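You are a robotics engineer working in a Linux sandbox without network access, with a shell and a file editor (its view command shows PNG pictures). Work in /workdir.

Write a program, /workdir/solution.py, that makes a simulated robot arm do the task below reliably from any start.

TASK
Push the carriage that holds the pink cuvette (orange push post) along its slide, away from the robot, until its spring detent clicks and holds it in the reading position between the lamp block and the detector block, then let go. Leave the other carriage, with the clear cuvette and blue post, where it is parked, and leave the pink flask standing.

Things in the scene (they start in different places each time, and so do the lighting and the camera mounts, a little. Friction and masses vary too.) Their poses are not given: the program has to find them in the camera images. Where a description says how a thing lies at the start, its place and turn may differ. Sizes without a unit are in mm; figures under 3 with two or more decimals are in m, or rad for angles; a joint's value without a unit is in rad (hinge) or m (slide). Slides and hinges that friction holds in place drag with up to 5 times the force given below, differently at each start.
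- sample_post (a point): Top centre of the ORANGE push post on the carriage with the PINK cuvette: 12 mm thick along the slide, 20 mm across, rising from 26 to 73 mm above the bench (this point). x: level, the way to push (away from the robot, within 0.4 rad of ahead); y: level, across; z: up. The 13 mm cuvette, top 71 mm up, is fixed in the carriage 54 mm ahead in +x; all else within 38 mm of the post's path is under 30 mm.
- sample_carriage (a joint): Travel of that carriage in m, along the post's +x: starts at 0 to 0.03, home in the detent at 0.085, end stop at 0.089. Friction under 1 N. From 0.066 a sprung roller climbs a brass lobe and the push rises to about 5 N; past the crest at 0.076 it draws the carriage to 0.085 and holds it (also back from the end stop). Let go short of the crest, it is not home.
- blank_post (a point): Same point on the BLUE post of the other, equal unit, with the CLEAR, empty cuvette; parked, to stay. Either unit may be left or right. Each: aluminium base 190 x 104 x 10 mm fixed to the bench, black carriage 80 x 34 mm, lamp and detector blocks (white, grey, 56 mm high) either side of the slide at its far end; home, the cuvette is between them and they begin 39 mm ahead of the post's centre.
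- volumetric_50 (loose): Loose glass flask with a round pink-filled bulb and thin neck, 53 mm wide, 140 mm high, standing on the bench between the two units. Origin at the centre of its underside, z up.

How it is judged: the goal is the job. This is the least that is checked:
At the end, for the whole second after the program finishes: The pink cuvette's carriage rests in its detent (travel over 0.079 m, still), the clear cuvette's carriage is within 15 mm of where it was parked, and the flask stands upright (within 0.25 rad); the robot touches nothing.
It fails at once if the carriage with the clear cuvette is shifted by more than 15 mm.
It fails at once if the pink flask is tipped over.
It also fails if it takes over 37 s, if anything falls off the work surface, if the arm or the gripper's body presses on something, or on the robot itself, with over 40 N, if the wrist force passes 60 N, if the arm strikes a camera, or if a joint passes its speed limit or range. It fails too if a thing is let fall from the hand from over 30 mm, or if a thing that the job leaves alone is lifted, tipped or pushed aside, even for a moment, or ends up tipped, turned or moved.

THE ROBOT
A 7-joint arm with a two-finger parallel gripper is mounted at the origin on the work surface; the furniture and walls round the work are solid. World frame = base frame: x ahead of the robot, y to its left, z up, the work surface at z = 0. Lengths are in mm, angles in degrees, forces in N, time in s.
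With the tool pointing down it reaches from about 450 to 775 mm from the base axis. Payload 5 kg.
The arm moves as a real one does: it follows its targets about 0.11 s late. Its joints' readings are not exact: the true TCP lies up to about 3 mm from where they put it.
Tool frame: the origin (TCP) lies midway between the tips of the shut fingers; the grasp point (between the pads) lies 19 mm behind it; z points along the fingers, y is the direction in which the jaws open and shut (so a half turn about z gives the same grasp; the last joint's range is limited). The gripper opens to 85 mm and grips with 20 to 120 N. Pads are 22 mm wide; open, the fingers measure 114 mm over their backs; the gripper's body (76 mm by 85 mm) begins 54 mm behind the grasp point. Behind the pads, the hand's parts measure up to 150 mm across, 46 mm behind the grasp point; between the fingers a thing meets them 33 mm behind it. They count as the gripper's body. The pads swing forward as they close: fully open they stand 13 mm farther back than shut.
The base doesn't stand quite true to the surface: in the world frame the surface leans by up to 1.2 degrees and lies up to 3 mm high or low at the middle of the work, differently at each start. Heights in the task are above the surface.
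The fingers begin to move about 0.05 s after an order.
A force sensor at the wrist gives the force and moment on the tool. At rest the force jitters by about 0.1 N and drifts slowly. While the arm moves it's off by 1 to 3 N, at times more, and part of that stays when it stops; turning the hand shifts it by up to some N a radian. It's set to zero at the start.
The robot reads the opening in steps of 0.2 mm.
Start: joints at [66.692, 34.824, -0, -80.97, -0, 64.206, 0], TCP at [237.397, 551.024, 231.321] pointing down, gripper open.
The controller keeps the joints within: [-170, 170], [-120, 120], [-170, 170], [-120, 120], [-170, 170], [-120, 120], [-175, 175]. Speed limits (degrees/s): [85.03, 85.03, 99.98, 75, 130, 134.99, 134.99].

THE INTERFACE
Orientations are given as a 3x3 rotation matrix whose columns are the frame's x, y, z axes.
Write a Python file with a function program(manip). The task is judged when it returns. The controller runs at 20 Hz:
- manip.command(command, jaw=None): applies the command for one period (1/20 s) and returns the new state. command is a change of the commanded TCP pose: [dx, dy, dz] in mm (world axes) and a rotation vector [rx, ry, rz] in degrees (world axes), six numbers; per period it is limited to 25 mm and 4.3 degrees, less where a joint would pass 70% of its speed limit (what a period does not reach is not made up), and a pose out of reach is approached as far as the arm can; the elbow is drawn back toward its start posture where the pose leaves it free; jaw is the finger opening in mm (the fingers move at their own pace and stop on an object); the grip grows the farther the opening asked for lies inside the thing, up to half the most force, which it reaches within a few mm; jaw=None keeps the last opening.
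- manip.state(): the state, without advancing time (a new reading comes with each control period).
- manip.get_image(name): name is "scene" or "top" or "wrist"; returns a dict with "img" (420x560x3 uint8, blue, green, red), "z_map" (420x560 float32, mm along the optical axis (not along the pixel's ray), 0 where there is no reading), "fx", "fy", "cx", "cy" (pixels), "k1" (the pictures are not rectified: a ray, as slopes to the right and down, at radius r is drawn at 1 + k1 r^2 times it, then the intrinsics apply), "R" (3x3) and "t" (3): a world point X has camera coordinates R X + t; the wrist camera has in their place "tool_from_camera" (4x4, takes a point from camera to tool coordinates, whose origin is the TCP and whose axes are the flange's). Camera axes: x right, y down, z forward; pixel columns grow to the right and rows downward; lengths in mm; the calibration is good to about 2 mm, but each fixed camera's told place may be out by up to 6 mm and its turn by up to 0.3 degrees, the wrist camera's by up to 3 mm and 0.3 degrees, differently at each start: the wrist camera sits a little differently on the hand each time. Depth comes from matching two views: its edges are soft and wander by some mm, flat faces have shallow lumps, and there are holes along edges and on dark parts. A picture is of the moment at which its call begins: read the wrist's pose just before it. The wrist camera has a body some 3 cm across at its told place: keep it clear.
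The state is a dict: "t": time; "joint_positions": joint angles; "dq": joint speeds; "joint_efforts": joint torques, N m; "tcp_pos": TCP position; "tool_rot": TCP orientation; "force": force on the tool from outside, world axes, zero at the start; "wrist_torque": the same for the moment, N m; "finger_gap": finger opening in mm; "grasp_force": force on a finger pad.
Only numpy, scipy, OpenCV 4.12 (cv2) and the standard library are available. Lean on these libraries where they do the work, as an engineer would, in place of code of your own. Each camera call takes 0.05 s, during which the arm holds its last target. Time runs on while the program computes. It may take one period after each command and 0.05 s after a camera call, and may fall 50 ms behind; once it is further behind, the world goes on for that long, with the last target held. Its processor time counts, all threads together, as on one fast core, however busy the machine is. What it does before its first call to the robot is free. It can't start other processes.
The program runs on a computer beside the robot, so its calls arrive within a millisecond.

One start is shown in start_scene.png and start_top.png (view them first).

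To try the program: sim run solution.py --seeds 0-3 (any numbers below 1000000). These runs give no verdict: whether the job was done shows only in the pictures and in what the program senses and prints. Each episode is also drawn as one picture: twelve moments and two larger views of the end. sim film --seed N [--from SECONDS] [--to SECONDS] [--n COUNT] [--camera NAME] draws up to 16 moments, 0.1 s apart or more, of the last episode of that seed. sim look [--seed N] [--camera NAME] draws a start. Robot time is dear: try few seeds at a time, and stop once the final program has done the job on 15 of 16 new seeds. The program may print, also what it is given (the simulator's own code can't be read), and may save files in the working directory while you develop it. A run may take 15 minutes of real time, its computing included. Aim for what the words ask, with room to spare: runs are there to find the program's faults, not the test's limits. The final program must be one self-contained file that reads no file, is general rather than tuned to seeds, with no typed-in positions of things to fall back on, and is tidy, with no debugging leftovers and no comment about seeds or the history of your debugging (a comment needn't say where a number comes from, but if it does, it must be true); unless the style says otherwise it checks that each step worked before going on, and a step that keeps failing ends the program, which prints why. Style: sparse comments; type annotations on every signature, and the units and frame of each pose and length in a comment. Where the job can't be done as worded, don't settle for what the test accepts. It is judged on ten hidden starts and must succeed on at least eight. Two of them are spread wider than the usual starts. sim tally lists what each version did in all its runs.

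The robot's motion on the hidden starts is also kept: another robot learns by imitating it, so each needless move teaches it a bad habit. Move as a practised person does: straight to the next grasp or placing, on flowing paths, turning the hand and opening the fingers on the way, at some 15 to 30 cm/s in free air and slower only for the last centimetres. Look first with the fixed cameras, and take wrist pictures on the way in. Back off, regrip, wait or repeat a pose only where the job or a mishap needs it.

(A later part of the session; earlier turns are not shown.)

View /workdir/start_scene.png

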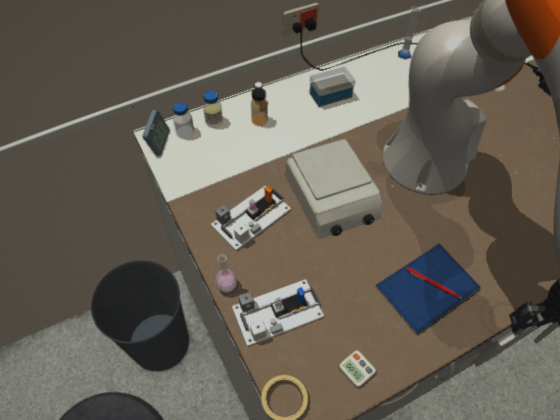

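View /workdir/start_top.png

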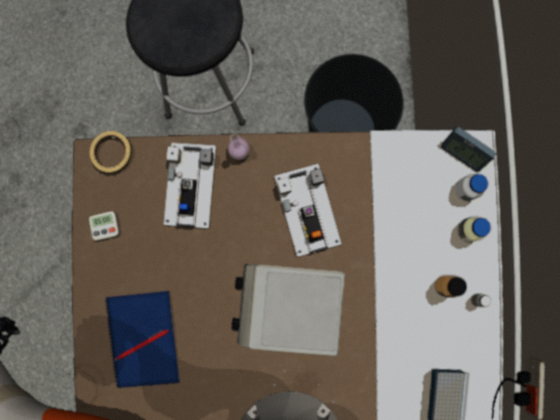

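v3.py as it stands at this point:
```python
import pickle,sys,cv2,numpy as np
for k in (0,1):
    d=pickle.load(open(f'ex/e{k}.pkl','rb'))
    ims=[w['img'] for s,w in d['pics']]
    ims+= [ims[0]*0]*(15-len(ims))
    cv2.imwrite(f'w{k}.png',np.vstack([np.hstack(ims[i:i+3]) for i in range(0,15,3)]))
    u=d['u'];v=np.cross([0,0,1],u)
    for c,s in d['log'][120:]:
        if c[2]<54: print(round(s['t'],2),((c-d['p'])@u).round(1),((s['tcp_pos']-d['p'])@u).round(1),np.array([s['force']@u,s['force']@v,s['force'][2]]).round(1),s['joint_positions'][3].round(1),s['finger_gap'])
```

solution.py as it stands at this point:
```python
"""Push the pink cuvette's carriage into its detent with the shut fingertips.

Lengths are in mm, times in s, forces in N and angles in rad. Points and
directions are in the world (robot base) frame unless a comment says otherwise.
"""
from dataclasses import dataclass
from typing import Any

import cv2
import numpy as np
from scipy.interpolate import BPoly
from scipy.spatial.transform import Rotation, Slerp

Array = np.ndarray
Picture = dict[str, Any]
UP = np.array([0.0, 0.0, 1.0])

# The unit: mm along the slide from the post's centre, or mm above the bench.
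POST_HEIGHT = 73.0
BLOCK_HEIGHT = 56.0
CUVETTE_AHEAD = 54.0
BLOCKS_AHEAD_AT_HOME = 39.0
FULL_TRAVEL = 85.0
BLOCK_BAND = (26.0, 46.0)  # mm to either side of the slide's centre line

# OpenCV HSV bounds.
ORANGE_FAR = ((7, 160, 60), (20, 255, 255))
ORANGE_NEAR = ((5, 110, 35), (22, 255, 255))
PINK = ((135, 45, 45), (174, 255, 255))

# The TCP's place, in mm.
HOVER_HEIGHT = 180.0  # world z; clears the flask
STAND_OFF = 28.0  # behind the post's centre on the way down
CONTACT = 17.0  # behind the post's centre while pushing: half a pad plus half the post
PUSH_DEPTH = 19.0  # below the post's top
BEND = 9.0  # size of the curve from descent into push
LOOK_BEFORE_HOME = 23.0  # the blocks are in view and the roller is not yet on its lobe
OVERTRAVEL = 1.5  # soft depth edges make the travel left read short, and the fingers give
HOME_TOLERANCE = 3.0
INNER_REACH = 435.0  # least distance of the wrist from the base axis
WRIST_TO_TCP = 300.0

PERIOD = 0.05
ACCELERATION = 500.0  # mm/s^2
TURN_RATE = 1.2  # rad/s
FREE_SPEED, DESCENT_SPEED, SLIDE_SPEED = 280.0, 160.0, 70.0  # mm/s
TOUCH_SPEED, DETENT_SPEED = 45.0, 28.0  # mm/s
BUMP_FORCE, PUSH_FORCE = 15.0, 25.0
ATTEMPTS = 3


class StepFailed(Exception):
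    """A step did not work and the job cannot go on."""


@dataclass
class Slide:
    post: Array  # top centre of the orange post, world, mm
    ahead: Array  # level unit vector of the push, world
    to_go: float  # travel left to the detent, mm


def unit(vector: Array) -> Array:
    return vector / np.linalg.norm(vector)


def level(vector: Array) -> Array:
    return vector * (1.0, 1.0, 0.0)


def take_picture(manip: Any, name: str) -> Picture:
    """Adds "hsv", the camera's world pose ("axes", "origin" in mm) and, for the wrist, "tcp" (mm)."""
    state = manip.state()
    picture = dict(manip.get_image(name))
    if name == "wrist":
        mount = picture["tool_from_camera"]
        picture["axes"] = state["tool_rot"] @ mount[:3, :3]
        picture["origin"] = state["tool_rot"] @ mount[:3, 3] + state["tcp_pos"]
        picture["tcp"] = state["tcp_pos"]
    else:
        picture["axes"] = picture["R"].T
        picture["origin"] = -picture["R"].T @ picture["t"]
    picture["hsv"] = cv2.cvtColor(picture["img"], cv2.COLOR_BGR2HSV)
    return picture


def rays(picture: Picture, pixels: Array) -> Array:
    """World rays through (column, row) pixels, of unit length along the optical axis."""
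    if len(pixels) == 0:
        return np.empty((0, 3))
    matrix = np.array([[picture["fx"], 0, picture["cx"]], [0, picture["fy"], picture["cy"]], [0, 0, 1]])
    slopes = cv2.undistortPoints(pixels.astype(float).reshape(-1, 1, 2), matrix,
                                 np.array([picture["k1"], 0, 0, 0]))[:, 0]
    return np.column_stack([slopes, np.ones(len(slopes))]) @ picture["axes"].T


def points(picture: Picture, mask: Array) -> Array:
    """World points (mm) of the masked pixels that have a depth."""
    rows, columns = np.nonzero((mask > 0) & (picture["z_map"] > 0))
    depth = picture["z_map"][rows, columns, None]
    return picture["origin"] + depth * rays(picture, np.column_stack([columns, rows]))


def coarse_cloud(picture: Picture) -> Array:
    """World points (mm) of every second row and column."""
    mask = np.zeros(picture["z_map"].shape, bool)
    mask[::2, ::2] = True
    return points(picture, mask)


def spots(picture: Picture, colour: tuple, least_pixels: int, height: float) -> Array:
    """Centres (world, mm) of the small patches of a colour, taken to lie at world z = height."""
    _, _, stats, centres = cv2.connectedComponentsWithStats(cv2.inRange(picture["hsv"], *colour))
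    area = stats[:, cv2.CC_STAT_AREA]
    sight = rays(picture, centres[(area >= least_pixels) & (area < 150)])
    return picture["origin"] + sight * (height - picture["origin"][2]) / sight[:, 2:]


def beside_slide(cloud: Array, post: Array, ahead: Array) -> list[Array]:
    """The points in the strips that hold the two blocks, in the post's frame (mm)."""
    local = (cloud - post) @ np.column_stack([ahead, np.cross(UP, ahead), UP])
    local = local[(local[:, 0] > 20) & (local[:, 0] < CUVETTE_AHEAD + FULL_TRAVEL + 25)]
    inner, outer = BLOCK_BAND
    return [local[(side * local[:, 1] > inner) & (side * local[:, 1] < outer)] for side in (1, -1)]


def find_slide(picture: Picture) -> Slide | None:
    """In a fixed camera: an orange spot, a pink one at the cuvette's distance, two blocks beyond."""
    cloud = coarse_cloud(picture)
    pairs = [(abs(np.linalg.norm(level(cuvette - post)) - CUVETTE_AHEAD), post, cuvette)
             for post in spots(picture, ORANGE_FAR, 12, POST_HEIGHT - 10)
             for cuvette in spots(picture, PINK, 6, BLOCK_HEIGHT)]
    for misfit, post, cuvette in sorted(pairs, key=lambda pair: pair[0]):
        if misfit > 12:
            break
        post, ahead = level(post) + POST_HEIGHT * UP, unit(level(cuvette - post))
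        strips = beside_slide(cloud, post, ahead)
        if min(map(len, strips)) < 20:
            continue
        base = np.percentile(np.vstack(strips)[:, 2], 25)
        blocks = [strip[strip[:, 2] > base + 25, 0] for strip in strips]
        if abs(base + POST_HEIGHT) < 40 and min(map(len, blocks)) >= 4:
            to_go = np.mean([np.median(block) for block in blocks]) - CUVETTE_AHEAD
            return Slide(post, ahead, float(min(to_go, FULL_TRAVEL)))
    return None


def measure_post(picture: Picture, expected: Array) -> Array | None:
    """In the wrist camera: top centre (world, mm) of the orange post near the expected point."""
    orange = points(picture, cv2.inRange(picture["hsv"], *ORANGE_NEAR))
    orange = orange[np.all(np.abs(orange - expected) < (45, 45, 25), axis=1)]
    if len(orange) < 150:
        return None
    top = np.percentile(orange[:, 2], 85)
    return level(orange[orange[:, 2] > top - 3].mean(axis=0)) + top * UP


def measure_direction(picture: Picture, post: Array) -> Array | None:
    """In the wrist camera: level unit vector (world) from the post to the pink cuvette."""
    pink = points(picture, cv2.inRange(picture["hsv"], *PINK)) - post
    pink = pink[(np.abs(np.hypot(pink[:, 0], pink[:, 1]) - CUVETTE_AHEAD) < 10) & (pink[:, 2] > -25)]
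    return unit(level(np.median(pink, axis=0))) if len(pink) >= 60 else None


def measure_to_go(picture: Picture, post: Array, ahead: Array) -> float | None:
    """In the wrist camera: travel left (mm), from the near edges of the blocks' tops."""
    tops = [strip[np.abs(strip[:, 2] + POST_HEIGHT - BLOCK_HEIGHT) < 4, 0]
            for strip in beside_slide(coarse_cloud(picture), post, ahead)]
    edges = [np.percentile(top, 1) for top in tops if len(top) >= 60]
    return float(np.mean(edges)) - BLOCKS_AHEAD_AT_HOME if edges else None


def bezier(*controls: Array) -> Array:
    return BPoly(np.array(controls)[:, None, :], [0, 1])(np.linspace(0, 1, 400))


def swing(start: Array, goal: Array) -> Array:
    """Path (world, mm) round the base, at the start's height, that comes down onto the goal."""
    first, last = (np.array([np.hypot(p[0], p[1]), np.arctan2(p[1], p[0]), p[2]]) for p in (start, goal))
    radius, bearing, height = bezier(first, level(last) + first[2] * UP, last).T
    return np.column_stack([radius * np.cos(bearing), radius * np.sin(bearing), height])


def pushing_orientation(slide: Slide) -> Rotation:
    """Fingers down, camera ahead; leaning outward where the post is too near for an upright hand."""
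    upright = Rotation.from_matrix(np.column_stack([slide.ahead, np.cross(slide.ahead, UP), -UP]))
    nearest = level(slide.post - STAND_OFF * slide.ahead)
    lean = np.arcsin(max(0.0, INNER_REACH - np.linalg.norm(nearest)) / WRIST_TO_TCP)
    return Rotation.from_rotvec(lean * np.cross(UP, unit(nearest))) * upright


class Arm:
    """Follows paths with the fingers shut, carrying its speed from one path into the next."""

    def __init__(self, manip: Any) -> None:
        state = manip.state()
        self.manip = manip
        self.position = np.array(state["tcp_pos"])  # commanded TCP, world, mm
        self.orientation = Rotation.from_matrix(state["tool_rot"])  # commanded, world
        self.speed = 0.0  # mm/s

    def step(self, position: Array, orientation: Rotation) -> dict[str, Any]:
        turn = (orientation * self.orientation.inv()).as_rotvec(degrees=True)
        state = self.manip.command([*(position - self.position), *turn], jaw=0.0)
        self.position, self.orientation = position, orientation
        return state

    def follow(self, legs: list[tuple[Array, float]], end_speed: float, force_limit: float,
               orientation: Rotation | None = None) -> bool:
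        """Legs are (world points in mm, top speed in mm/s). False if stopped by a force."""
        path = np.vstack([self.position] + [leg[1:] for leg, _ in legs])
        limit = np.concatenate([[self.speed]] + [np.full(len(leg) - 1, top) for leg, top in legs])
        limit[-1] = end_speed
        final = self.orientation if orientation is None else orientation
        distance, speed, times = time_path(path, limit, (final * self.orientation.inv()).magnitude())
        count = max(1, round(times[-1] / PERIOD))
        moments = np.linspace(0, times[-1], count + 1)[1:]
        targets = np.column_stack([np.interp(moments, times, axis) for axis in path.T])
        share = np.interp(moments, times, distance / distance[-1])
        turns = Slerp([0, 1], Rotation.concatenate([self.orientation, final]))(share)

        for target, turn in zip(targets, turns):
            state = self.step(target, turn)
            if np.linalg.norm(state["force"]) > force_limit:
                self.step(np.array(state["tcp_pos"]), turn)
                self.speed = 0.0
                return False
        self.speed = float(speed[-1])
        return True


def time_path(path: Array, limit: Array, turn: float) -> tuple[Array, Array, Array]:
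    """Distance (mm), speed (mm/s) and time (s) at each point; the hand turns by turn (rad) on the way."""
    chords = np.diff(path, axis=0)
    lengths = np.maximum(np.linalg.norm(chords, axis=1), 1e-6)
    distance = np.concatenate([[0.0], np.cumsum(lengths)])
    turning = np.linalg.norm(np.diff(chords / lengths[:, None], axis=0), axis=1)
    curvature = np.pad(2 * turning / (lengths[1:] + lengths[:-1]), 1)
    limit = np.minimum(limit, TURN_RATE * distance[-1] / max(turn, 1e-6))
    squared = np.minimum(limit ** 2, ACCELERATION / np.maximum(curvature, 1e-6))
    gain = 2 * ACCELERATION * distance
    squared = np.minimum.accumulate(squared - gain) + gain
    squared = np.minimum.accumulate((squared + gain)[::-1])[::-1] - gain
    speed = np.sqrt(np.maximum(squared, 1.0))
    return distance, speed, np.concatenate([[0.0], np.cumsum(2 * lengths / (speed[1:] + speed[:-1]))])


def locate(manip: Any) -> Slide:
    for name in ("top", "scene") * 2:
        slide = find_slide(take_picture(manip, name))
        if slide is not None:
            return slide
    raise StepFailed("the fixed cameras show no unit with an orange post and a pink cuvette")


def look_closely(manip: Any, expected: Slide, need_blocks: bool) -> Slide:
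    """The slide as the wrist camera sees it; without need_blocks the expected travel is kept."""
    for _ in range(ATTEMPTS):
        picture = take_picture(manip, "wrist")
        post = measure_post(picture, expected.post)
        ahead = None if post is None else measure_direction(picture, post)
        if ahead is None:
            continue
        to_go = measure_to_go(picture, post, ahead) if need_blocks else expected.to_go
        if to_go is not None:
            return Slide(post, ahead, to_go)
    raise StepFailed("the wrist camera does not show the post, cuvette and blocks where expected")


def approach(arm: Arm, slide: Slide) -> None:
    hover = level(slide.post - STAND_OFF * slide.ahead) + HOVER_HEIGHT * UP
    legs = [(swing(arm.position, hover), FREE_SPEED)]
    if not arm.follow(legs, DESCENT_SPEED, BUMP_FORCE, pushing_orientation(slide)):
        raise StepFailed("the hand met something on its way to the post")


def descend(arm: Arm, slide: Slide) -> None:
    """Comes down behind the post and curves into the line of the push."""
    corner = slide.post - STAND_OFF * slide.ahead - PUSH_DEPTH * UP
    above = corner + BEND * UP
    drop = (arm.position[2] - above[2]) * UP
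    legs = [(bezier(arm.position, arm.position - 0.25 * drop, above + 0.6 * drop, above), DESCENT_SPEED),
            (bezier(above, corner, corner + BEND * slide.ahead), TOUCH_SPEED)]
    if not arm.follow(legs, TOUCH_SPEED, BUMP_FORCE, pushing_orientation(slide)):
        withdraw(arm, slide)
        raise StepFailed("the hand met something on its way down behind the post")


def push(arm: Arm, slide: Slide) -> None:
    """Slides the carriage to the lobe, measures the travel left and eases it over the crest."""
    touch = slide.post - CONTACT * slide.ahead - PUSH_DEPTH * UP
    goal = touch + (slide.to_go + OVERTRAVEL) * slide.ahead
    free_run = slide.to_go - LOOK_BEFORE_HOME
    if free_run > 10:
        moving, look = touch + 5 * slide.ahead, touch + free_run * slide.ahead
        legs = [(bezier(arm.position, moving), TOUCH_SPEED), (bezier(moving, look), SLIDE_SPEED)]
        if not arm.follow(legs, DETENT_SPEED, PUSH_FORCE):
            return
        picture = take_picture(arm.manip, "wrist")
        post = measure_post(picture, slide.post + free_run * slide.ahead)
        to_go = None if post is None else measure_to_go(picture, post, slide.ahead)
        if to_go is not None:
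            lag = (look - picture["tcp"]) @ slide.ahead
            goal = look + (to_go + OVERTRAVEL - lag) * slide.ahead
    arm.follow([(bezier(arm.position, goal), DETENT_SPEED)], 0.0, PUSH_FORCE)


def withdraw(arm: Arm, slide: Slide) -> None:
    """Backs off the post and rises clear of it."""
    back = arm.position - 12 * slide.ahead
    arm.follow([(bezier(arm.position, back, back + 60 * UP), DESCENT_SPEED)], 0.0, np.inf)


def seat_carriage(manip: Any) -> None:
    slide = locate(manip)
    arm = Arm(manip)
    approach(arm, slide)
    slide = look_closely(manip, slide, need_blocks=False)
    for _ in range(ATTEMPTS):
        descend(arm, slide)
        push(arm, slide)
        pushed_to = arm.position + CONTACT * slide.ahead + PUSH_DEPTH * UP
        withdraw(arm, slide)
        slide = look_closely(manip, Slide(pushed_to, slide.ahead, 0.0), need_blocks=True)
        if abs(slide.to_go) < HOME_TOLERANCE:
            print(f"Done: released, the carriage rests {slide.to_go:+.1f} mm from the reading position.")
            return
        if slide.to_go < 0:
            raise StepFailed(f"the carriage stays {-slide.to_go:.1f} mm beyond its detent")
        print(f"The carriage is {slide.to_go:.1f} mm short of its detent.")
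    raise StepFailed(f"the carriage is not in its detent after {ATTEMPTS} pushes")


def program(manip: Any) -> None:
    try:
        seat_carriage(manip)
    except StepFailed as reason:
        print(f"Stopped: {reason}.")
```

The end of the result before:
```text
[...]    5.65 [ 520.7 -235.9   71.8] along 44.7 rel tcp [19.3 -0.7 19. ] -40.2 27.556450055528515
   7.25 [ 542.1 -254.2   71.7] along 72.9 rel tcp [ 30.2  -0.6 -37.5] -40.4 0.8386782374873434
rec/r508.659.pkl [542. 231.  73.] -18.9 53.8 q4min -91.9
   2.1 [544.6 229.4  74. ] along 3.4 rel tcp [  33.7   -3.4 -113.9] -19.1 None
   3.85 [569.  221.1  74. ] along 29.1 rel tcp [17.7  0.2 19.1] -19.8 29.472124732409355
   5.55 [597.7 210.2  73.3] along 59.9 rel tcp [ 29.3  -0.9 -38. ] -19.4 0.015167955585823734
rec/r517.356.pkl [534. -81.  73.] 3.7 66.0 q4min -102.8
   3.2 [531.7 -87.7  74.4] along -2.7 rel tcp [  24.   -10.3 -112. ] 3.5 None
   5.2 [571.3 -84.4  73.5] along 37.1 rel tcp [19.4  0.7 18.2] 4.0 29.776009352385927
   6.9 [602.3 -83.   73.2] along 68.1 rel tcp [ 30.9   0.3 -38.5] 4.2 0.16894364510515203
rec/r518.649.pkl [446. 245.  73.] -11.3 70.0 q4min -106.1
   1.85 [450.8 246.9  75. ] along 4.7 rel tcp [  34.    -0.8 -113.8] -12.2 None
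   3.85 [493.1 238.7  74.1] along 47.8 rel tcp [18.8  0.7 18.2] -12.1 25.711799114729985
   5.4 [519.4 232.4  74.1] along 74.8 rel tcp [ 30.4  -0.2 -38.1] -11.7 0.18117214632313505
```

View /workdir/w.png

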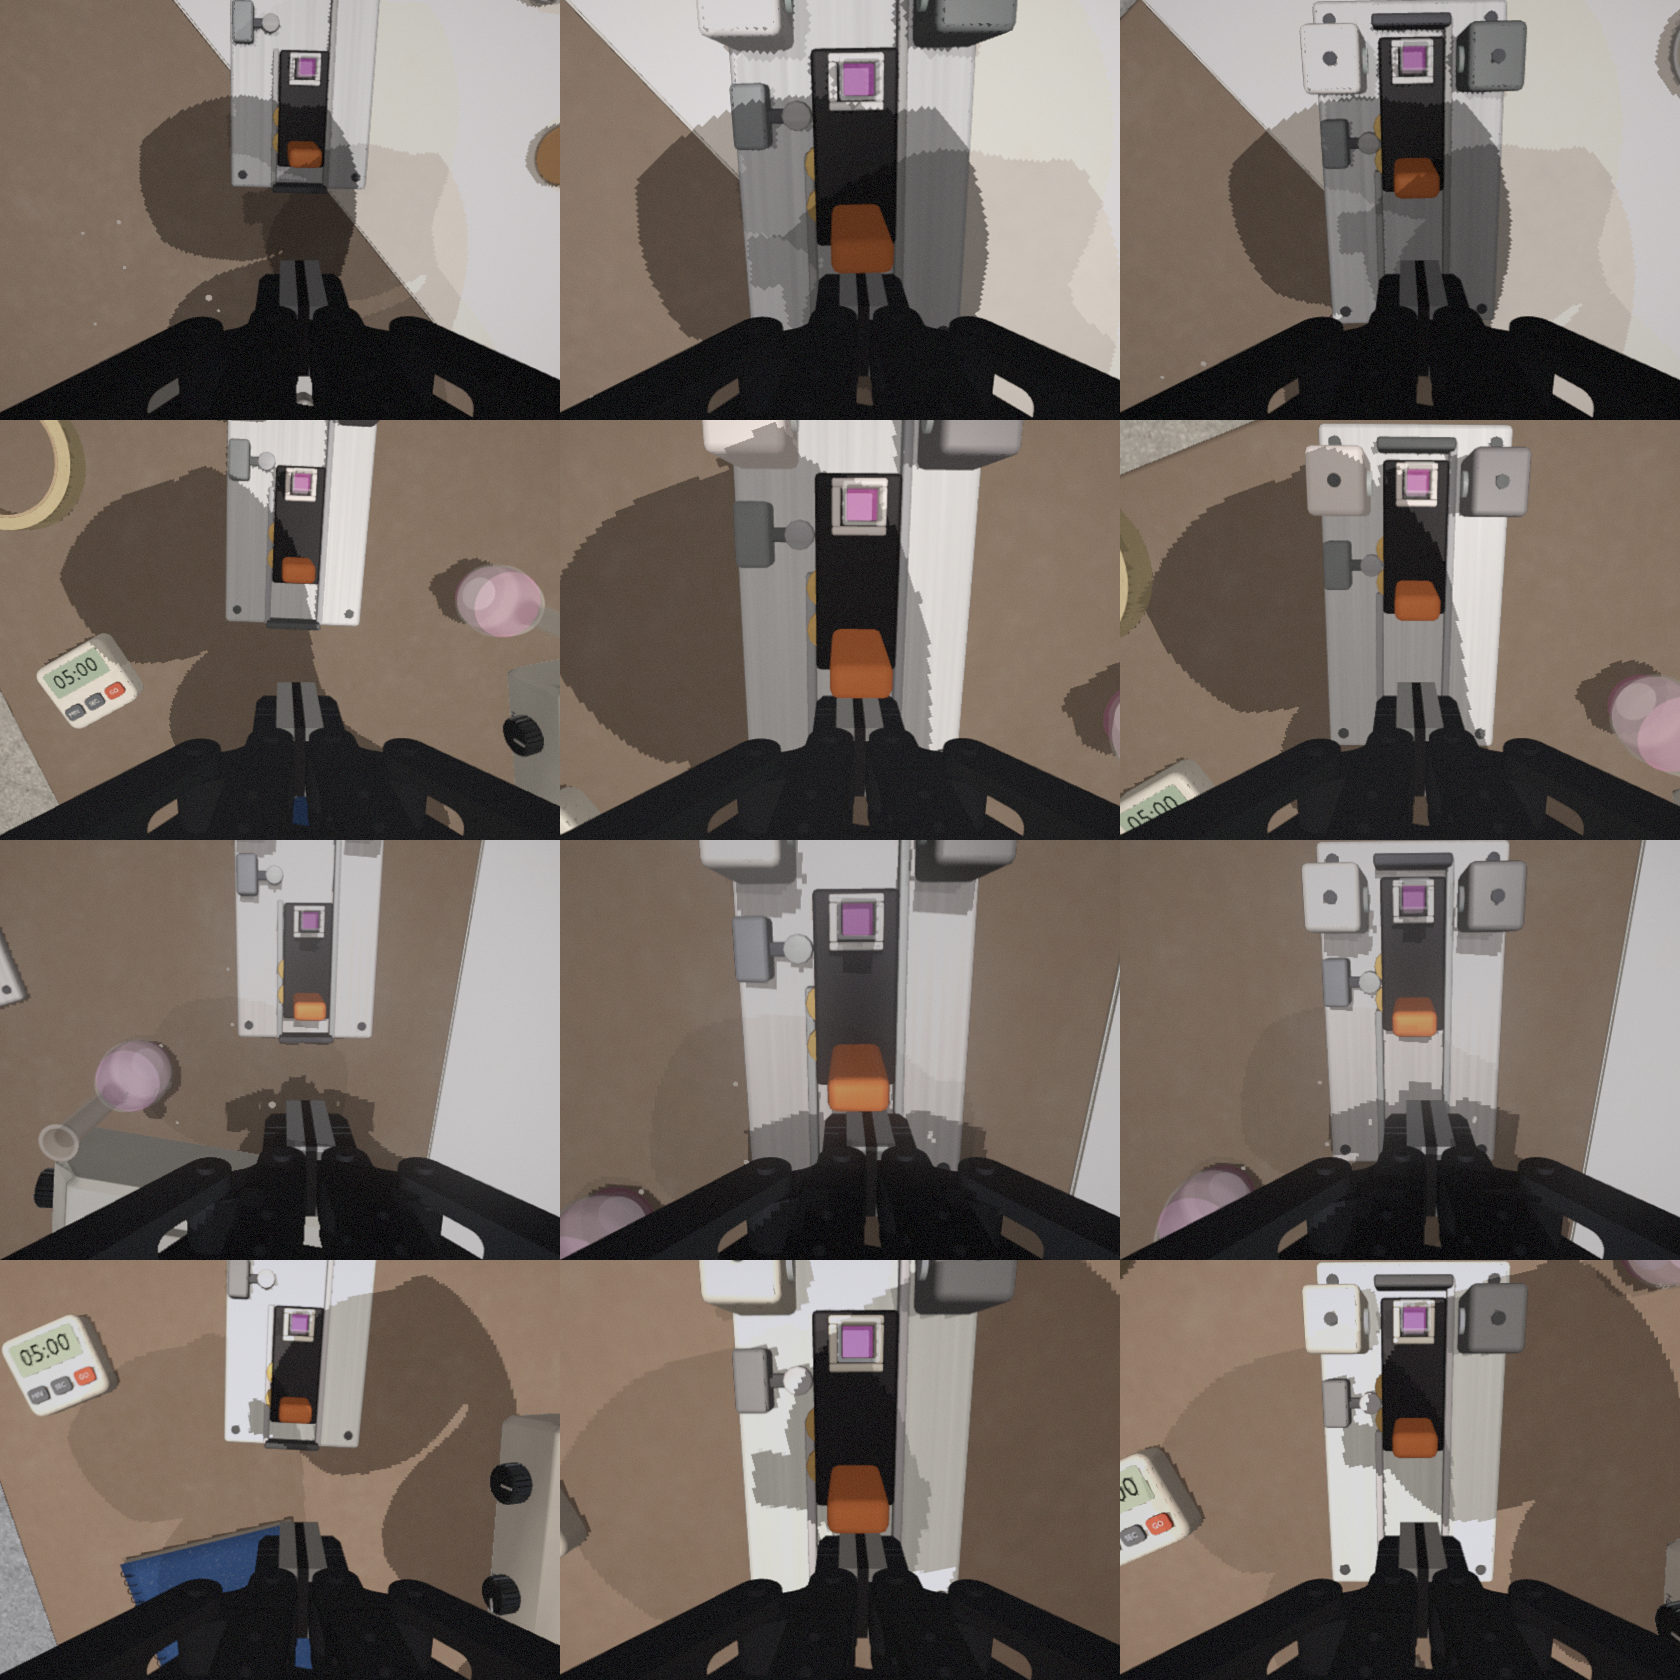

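```bash
cd /workdir; sed -i 's/^LOOK_BEFORE_HOME = 23.0/LOOK_BEFORE_HOME = 21.0/; s/^ORANGE_FAR = .*/ORANGE_FAR = ((6, 140, 60), (24, 255, 255))/; s/^ORANGE_NEAR = .*/ORANGE_NEAR = ((4, 90, 40), (27, 255, 255))/; s/^PINK = .*/PINK = ((130, 40, 40), (176, 255, 255))/' solution.py
cat > c.py <<'E'
import pickle,glob,numpy as np,solution as S
class M:
    def __init__(s,st,p):s.s,s.p=st,p
    def state(s):return s.s
    def get_image(s,n):return s.p
recs=[pickle.load(open(f,'rb'))[1] for f in glob.glob('rec/*')]
G=[pickle.load(open(f,'rb')) for f in glob.glob('data/*')]
fixed=[r[0][2] for r in recs]+[g['top'] for g in G]+[g['scene'] for g in G]
wr=[(st,w) for r in recs for n,st,w in r[1:]]+[p for k in(0,1) for p in pickle.load(open(f'ex/e{k}.pkl','rb'))['pics']]
def W(st,w):
    p=S.take_picture(M(st,w),'wrist');x=S.unit(S.level(st['tool_rot'][:,0]));po=S.measure_post(p,st['tcp_pos']*[1,1,0]+x*25+[0,0,73])
    return po,None if po is None else S.measure_direction(p,po)
for g,o in (((1,1,1),0),((.55,)*3,0),((1.4,)*3,0),((.85,1,1.1),0),((1.15,1,.88),0),((1,1,1),35)):
    f=lambda p:dict(p,img=np.clip(p['img']*np.array(g)+o,0,255).astype(np.uint8))
    e=[]
    for p in fixed:
        a=S.find_slide(S.take_picture(M(None,p),'top'));b=S.find_slide(S.take_picture(M(None,f(p)),'top'))
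        e.append('X' if b is None or a is None else f"{np.linalg.norm(a.post-b.post):.0f}/{np.degrees(np.linalg.norm(a.ahead-b.ahead)):.0f}/{b.to_go-a.to_go:.0f}")
    w=[]
    for st,p in wr:
        a,b=W(st,p),W(st,f(p));w.append((99,99) if b[1] is None else (np.linalg.norm(a[0]-b[0]),np.degrees(np.linalg.norm(a[1]-b[1]))))
    print(g,o,*e,'| wrist',np.max(w,0).round(1))
E
python3 c.py
```

```text
(1, 1, 1) 0 0/0/0 0/0/0 0/0/0 0/0/0 0/0/0 0/0/0 0/0/0 0/0/0 0/0/0 0/0/0 0/0/0 0/0/0 0/0/0 0/0/0 0/0/0 0/0/0 | wrist [0. 0.]
(0.55, 0.55, 0.55) 0 2/2/1 1/1/-1 1/1/-1 1/1/-1 2/2/-1 2/2/0 1/1/-1 3/2/2 2/2/1 2/2/-0 9/7/6 18/12/6 X X 3/3/2 2/2/-0 | wrist [0.1 0.1]
(1.4, 1.4, 1.4) 0 1/1/-0 1/0/-0 0/0/0 1/1/1 2/2/-1 0/0/0 2/2/0 1/1/-1 1/2/-1 2/2/-0 0/0/-1 1/1/-2 2/2/-2 1/0/-0 0/0/0 0/0/-0 | wrist [ 0.1 99. ]
(0.85, 1, 1.1) 0 63/68/-54 0/0/-0 1/2/-0 0/0/-1 0/1/-1 0/1/-0 0/1/-0 0/0/0 0/1/-0 1/0/-0 1/3/-2 X X X 1/4/-1 33/39/-41 | wrist [2.9 0.6]
(1.15, 1, 0.88) 0 0/1/-0 0/0/-0 1/0/0 0/0/-0 0/0/-0 0/0/0 0/0/-0 0/0/0 0/1/-0 0/0/0 3/1/4 0/1/-1 0/1/-2 0/0/0 1/1/0 0/1/0 | wrist [0.6 0.3]
(1, 1, 1) 35 0/0/-0 1/0/-0 1/1/-1 1/0/0 0/0/0 1/1/-1 0/1/-0 0/1/-0 0/1/-0 1/1/-1 8/5/8 0/2/0 1/0/-0 1/0/1 4/2/1 0/0/-0 | wrist [ 0.2 93. ]
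```

```bash
cd /workdir; python3 - <<'E'
s=open('solution.py').read()
def r(a,b):
    global s
    assert a in s,a
    s=s.replace(a,b)
r("""        if abs(base + POST_HEIGHT) < 40 and min(map(len, blocks)) >= 4:
            to_go = np.mean([np.median(block) for block in blocks]) - CUVETTE_AHEAD
            return Slide(post, ahead, float(min(to_go, FULL_TRAVEL)))
""","""        if abs(base + POST_HEIGHT) > 40 or min(map(len, blocks)) < 4:
            continue
        left, right = (float(np.median(block)) - CUVETTE_AHEAD for block in blocks)
        if abs(left - right) < 20 and min(left, right) > LOOK_BEFORE_HOME:
            return Slide(post, ahead, min((left + right) / 2, FULL_TRAVEL))
""")
a=s.index("def measure_direction");b=s.index("def measure_to_go")
s=s[:a]+'''def refine_direction(picture: Picture, post: Array, ahead: Array) -> Array:
    """In the wrist camera: level unit vector (world) from post to cuvette; unchanged if glare hides it."""
    pink = points(picture, cv2.inRange(picture["hsv"], *PINK)) - post
    pink = pink[(np.linalg.norm(level(pink) - CUVETTE_AHEAD * ahead, axis=1) < 20) & (pink[:, 2] > -25)]
    return unit(level(np.median(pink, axis=0))) if len(pink) >= 150 else ahead


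'''+s[b:]
r("""        ahead = None if post is None else measure_direction(picture, post)
        if ahead is None:
            continue
""","""        if post is None:
            continue
        ahead = refine_direction(picture, post, expected.ahead)
""")
r("does not show the post, cuvette and blocks where expected","does not show the post or the blocks where expected")
open('solution.py','w').write(s)
E
sed -i 's/S.measure_direction(p,po)/S.refine_direction(p,po,x)/' c.py; python3 c.py; sim run solution.py --seeds 100-107
```

```text
(1, 1, 1) 0 0/0/0 0/0/0 0/0/0 0/0/0 0/0/0 0/0/0 0/0/0 0/0/0 0/0/0 0/0/0 0/0/0 0/0/0 0/0/0 0/0/0 0/0/0 0/0/0 | wrist [0. 0.]
(0.55, 0.55, 0.55) 0 2/2/1 1/1/-1 1/1/-1 1/1/-1 2/2/-1 2/2/0 1/1/-1 3/2/2 2/2/1 2/2/-0 9/7/6 18/12/6 X X 3/3/2 2/2/-0 | wrist [0.1 0.1]
(1.4, 1.4, 1.4) 0 1/1/-0 1/0/-0 0/0/0 1/1/1 2/2/-1 0/0/0 2/2/0 1/1/-1 1/2/-1 2/2/-0 0/0/-1 1/1/-2 2/2/-2 1/0/-0 0/0/0 0/0/-0 | wrist [0.1 0.2]
(0.85, 1, 1.1) 0 0/1/-1 0/0/-0 1/2/-0 0/0/-1 0/1/-1 0/1/-0 0/1/-0 0/0/0 0/1/-0 1/0/-0 1/3/-2 X X X 1/4/-1 1/4/1 | wrist [2.9 0.6]
(1.15, 1, 0.88) 0 0/1/-0 0/0/-0 1/0/0 0/0/-0 0/0/-0 0/0/0 0/0/-0 0/0/0 0/1/-0 0/0/0 3/1/4 0/1/-1 0/1/-2 0/0/0 1/1/0 0/1/0 | wrist [0.6 0.3]
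(1, 1, 1) 35 0/0/-0 1/0/-0 1/1/-1 1/0/0 0/0/0 1/1/-1 0/1/-0 0/1/-0 0/1/-0 1/1/-1 8/5/8 0/2/0 1/0/-0 1/0/1 4/2/1 0/0/-0 | wrist [0.2 0.3]
seed 100: ran (7.0 s)
  peaks (forces smoothed over 0.04 s; joint_speed as a share of its limit): {'wrist_N': 9.08, 'joint_speed': 0.28}
  printed:
    Done: released, the carriage rests +0.3 mm from the reading position.
seed 101: ran (8.65 s)
  peaks (forces smoothed over 0.04 s; joint_speed as a share of its limit): {'wrist_N': 11.63, 'joint_speed': 0.33}
  printed:
    Done: released, the carriage rests +0.5 mm from the reading position.
seed 102: ran (6.75 s)
  peaks (forces smoothed over 0.04 s; joint_speed as a share of its limit): {'wrist_N': 11.77, 'joint_speed': 0.26}
  printed:
    Done: released, the carriage rests +0.8 mm from the reading position.
seed 103: ran (9.1 s)
  peaks (forces smoothed over 0.04 s; joint_speed as a share of its limit): {'wrist_N': 10.79, 'joint_speed': 0.32}
  printed:
    Done: released, the carriage rests +0.4 mm from the reading position.
seed 104: ran (6.7 s)
  peaks (forces smoothed over 0.04 s; joint_speed as a share of its limit): {'wrist_N': 10.41, 'joint_speed': 0.29}
  printed:
    Done: released, the carriage rests +0.5 mm from the reading position.
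seed 105: ran (6.9 s)
  peaks (forces smoothed over 0.04 s; joint_speed as a share of its limit): {'wrist_N': 9.92, 'joint_speed': 0.25}
  printed:
    Done: released, the carriage rests +0.7 mm from the reading position.
seed 106: ran (8.6 s)
  peaks (forces smoothed over 0.04 s; joint_speed as a share of its limit): {'wrist_N': 13.37, 'joint_speed': 0.32}
  printed:
    Done: released, the carriage rests +0.4 mm from the reading position.
seed 107: ran (6.7 s)
  peaks (forces smoothed over 0.04 s; joint_speed as a share of its limit): {'wrist_N': 10.79, 'joint_speed': 0.28}
  printed:
    Done: released, the carriage rests +0.8 mm from the reading position.
seed 100 drawn, picture: /workdir/pics/film_25_100.png
seed 101 drawn, picture: /workdir/pics/film_25_101.png
seed 102 drawn, picture: /workdir/pics/film_25_102.png
seed 103 drawn, picture: /workdir/pics/film_25_103.png
seed 104 drawn, picture: /workdir/pics/film_25_104.png
seed 105 drawn, picture: /workdir/pics/film_25_105.png
seed 106 drawn, picture: /workdir/pics/film_25_106.png
seed 107 drawn, picture: /workdir/pics/film_25_107.png
8 run
```

```bash
cd /workdir; sim run solution.py --seeds 108-115 | grep -v drawn; python3 - <<'E'
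import cv2,glob,numpy as np
for k,rg in enumerate((range(100,108),range(108,116))):
    ims=[]
    for s in rg:
        im=cv2.imread(glob.glob(f'pics/film_*_{s}.png')[0])
        a=np.hstack([cv2.resize(im[:225,:300],(480,360)),cv2.resize(im[450:675,900:],(480,360)),cv2.resize(im[675:,:600],(480,360))[:,120:380]])
        cv2.putText(a,str(s),(10,60),0,1,(0,255,0),2);ims.append(a)
    cv2.imwrite(f'end{k}.png',np.vstack([np.hstack(ims[i:i+2]) for i in range(0,8,2)]))
E
sim tally
```

View /workdir/end0.png

View /workdir/end1.png

```text
seed 108: ran (6.8 s)
  peaks (forces smoothed over 0.04 s; joint_speed as a share of its limit): {'wrist_N': 13.71, 'joint_speed': 0.25}
  printed:
    Done: released, the carriage rests +0.6 mm from the reading position.
seed 109: ran (8.5 s)
  peaks (forces smoothed over 0.04 s; joint_speed as a share of its limit): {'wrist_N': 13.46, 'joint_speed': 0.33}
  printed:
    Done: released, the carriage rests +0.7 mm from the reading position.
seed 110: ran (8.25 s)
  peaks (forces smoothed over 0.04 s; joint_speed as a share of its limit): {'wrist_N': 13.48, 'joint_speed': 0.31}
  printed:
    Done: released, the carriage rests +0.9 mm from the reading position.
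seed 111: ran (6.75 s)
  peaks (forces smoothed over 0.04 s; joint_speed as a share of its limit): {'wrist_N': 10.9, 'joint_speed': 0.29}
  printed:
    Done: released, the carriage rests +0.8 mm from the reading position.
seed 112: ran (6.65 s)
  peaks (forces smoothed over 0.04 s; joint_speed as a share of its limit): {'wrist_N': 11.36, 'joint_speed': 0.32}
  printed:
    Done: released, the carriage rests +0.8 mm from the reading position.
seed 113: ran (6.6 s)
  peaks (forces smoothed over 0.04 s; joint_speed as a share of its limit): {'wrist_N': 8.01, 'joint_speed': 0.24}
  printed:
    Done: released, the carriage rests +0.6 mm from the reading position.
seed 114: ran (9.15 s)
  peaks (forces smoothed over 0.04 s; joint_speed as a share of its limit): {'wrist_N': 10.66, 'joint_speed': 0.34}
  printed:
    Done: released, the carriage rests +0.5 mm from the reading position.
seed 115: ran (8.6 s)
  peaks (forces smoothed over 0.04 s; joint_speed as a share of its limit): {'wrist_N': 10.63, 'joint_speed': 0.33}
  printed:
    Done: released, the carriage rests +0.6 mm from the reading position.
8 run
version 1, grab.py: 6 runs, on seeds 0-5; peak wrist force 0 N, highest fall 0 mm
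version 2, explore.py: 2 runs, on seeds 0,2; peak wrist force 28 N, highest fall 0 mm
version 3, dev.py: 4 runs, on seeds 1-4; peak wrist force 12 N, highest fall 0 mm
version 4, short.py: 1 runs, on seeds 6; peak wrist force 10 N, highest fall 0 mm
version 5, dev.py: 4 runs, on seeds 7-10; peak wrist force 12 N, highest fall 0 mm
version 6, solution.py as it stands: 16 runs, on seeds 100-115; peak wrist force 14 N, highest fall 0 mm
```

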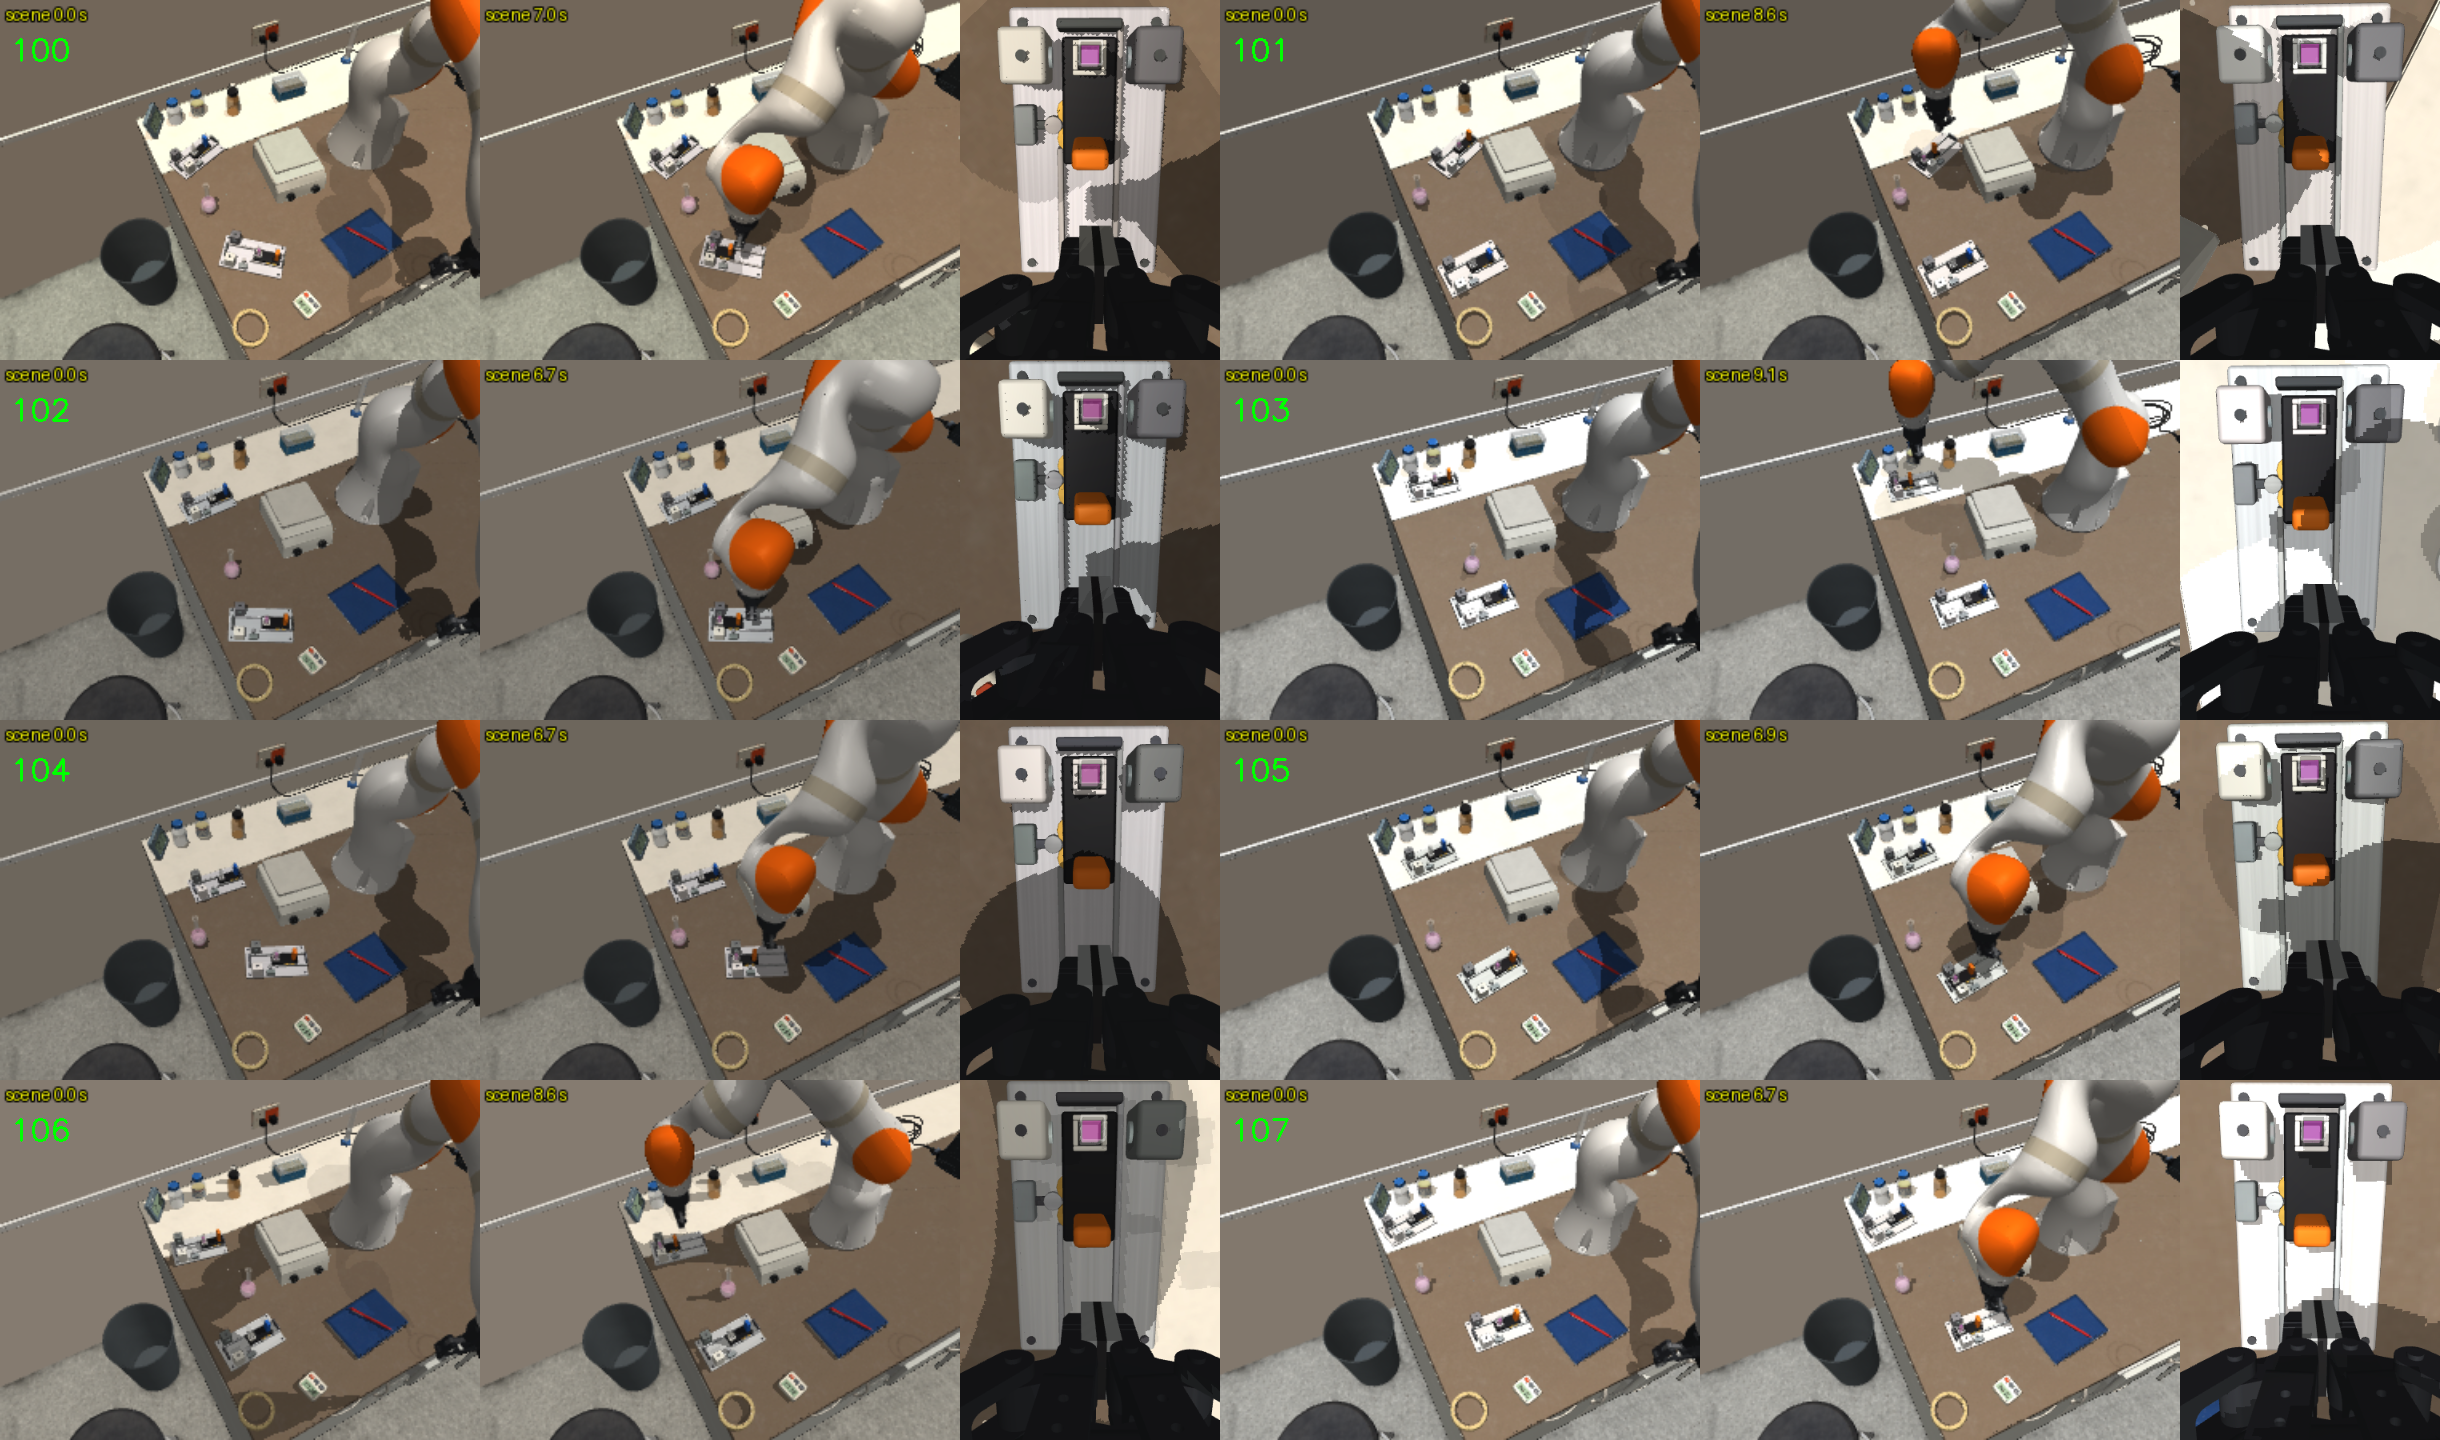

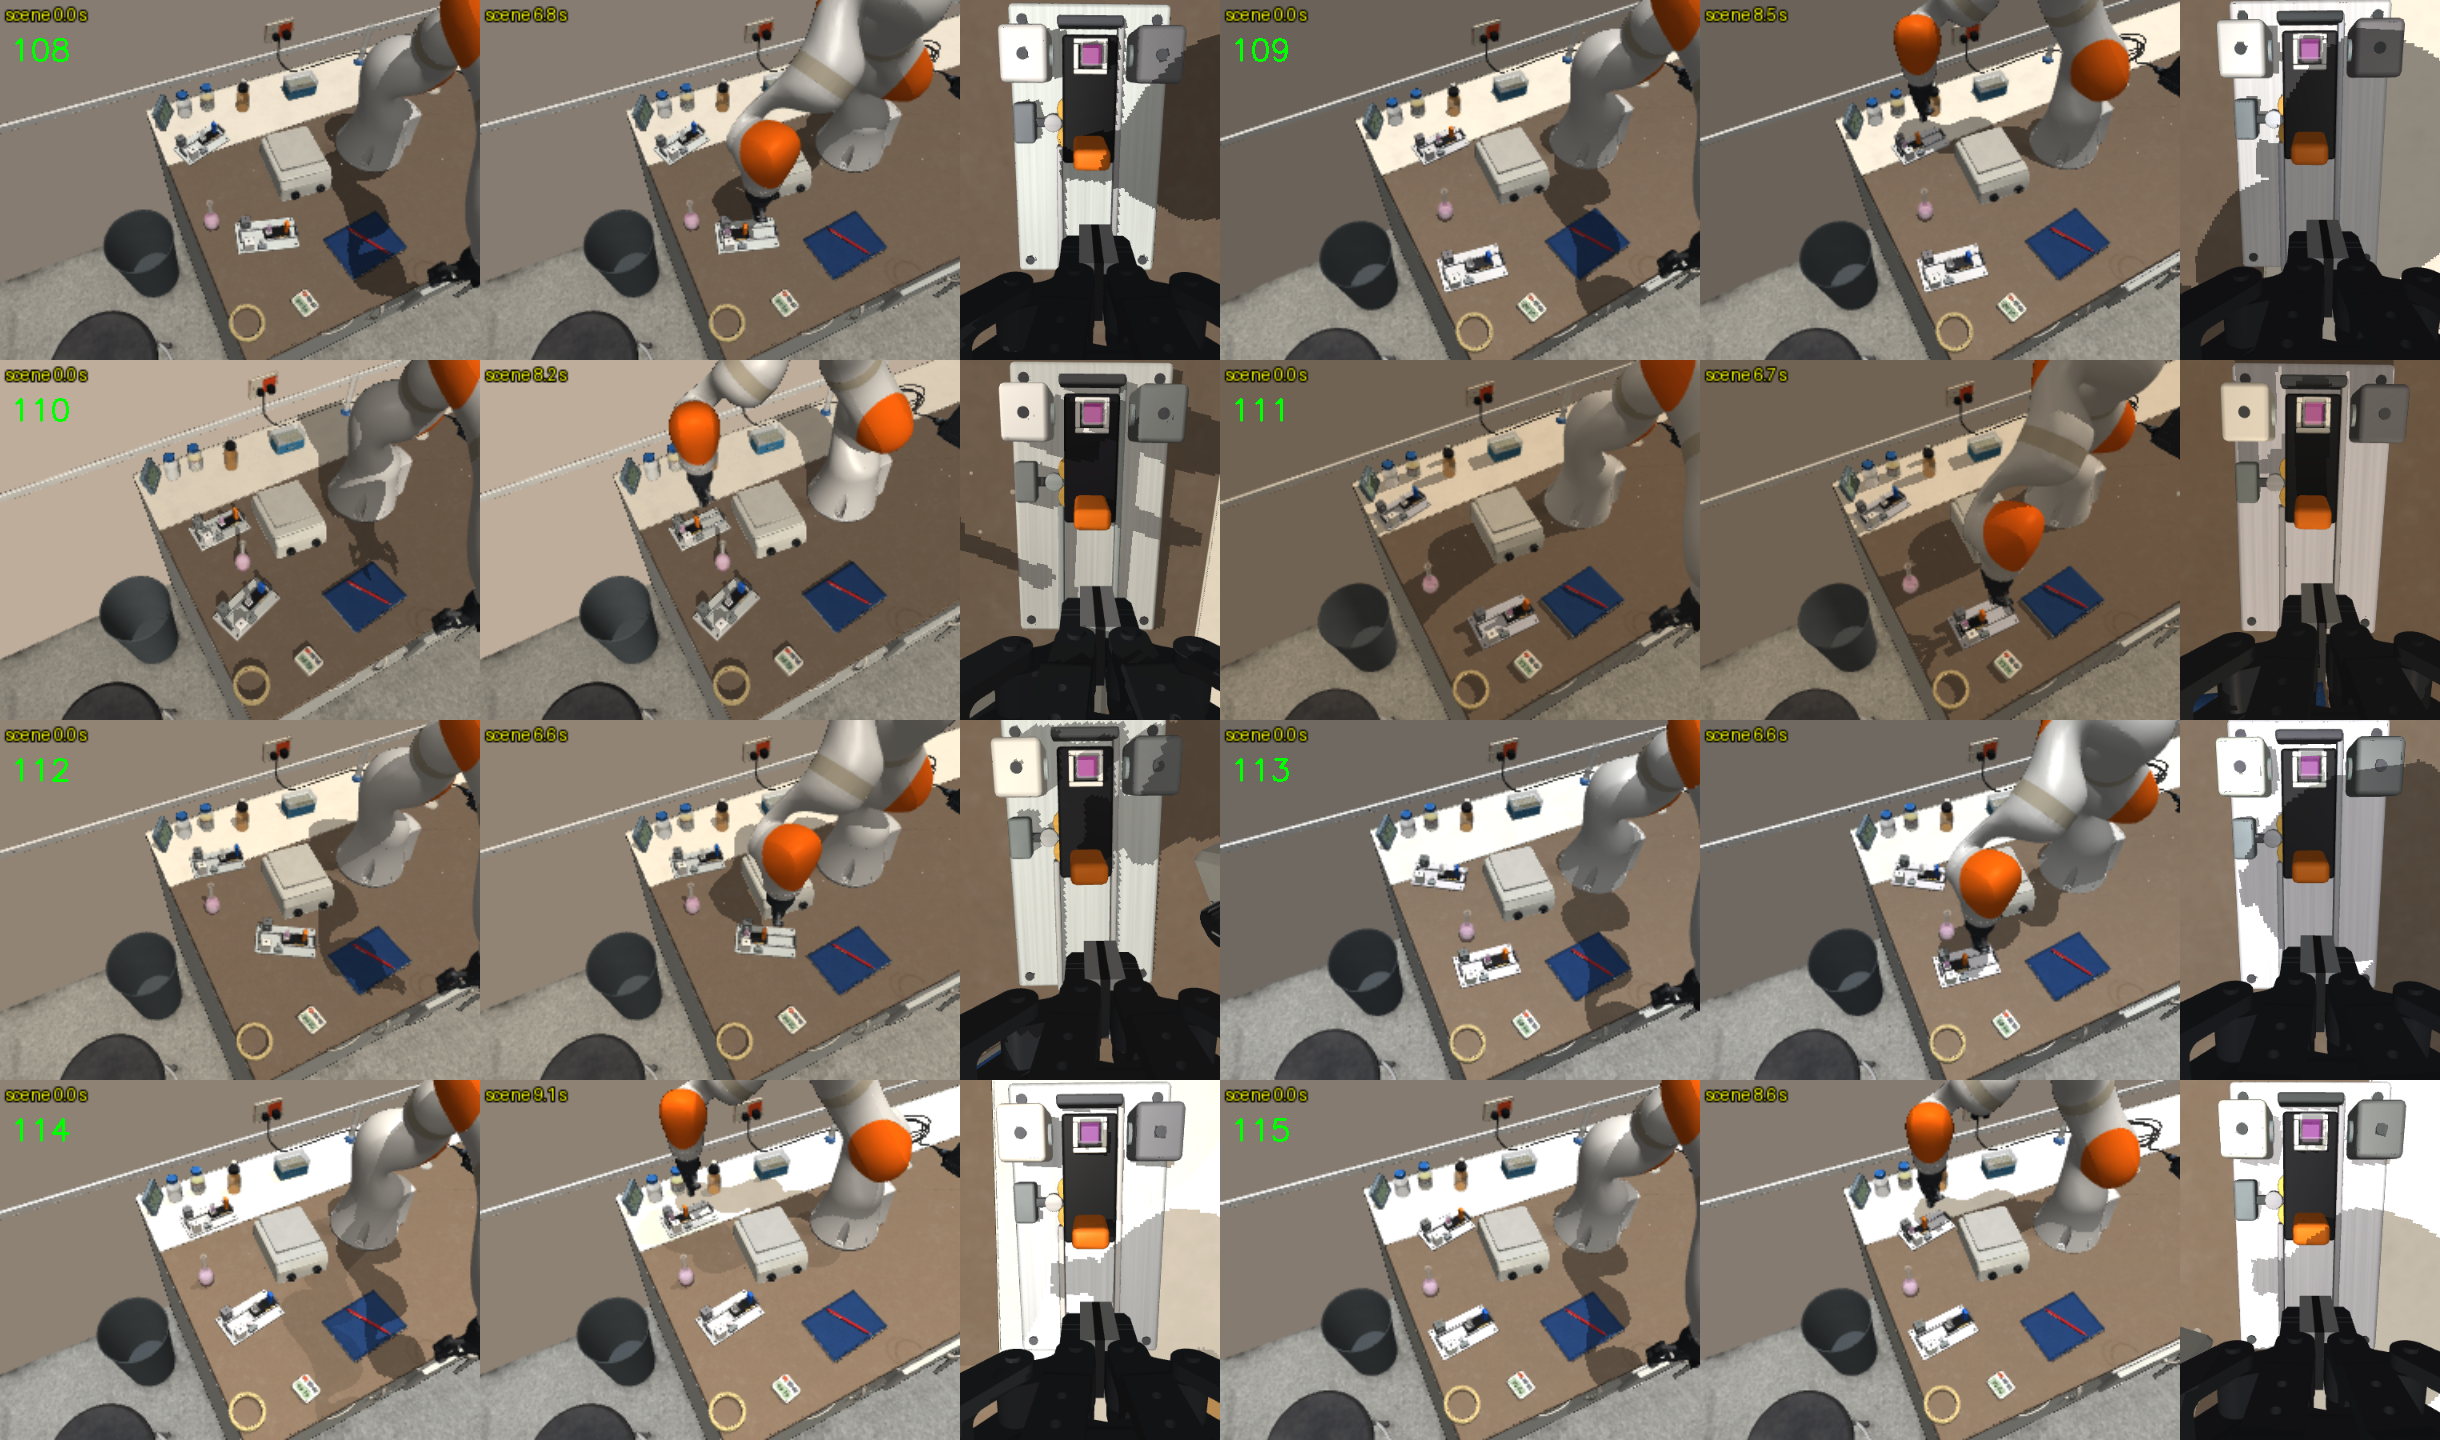

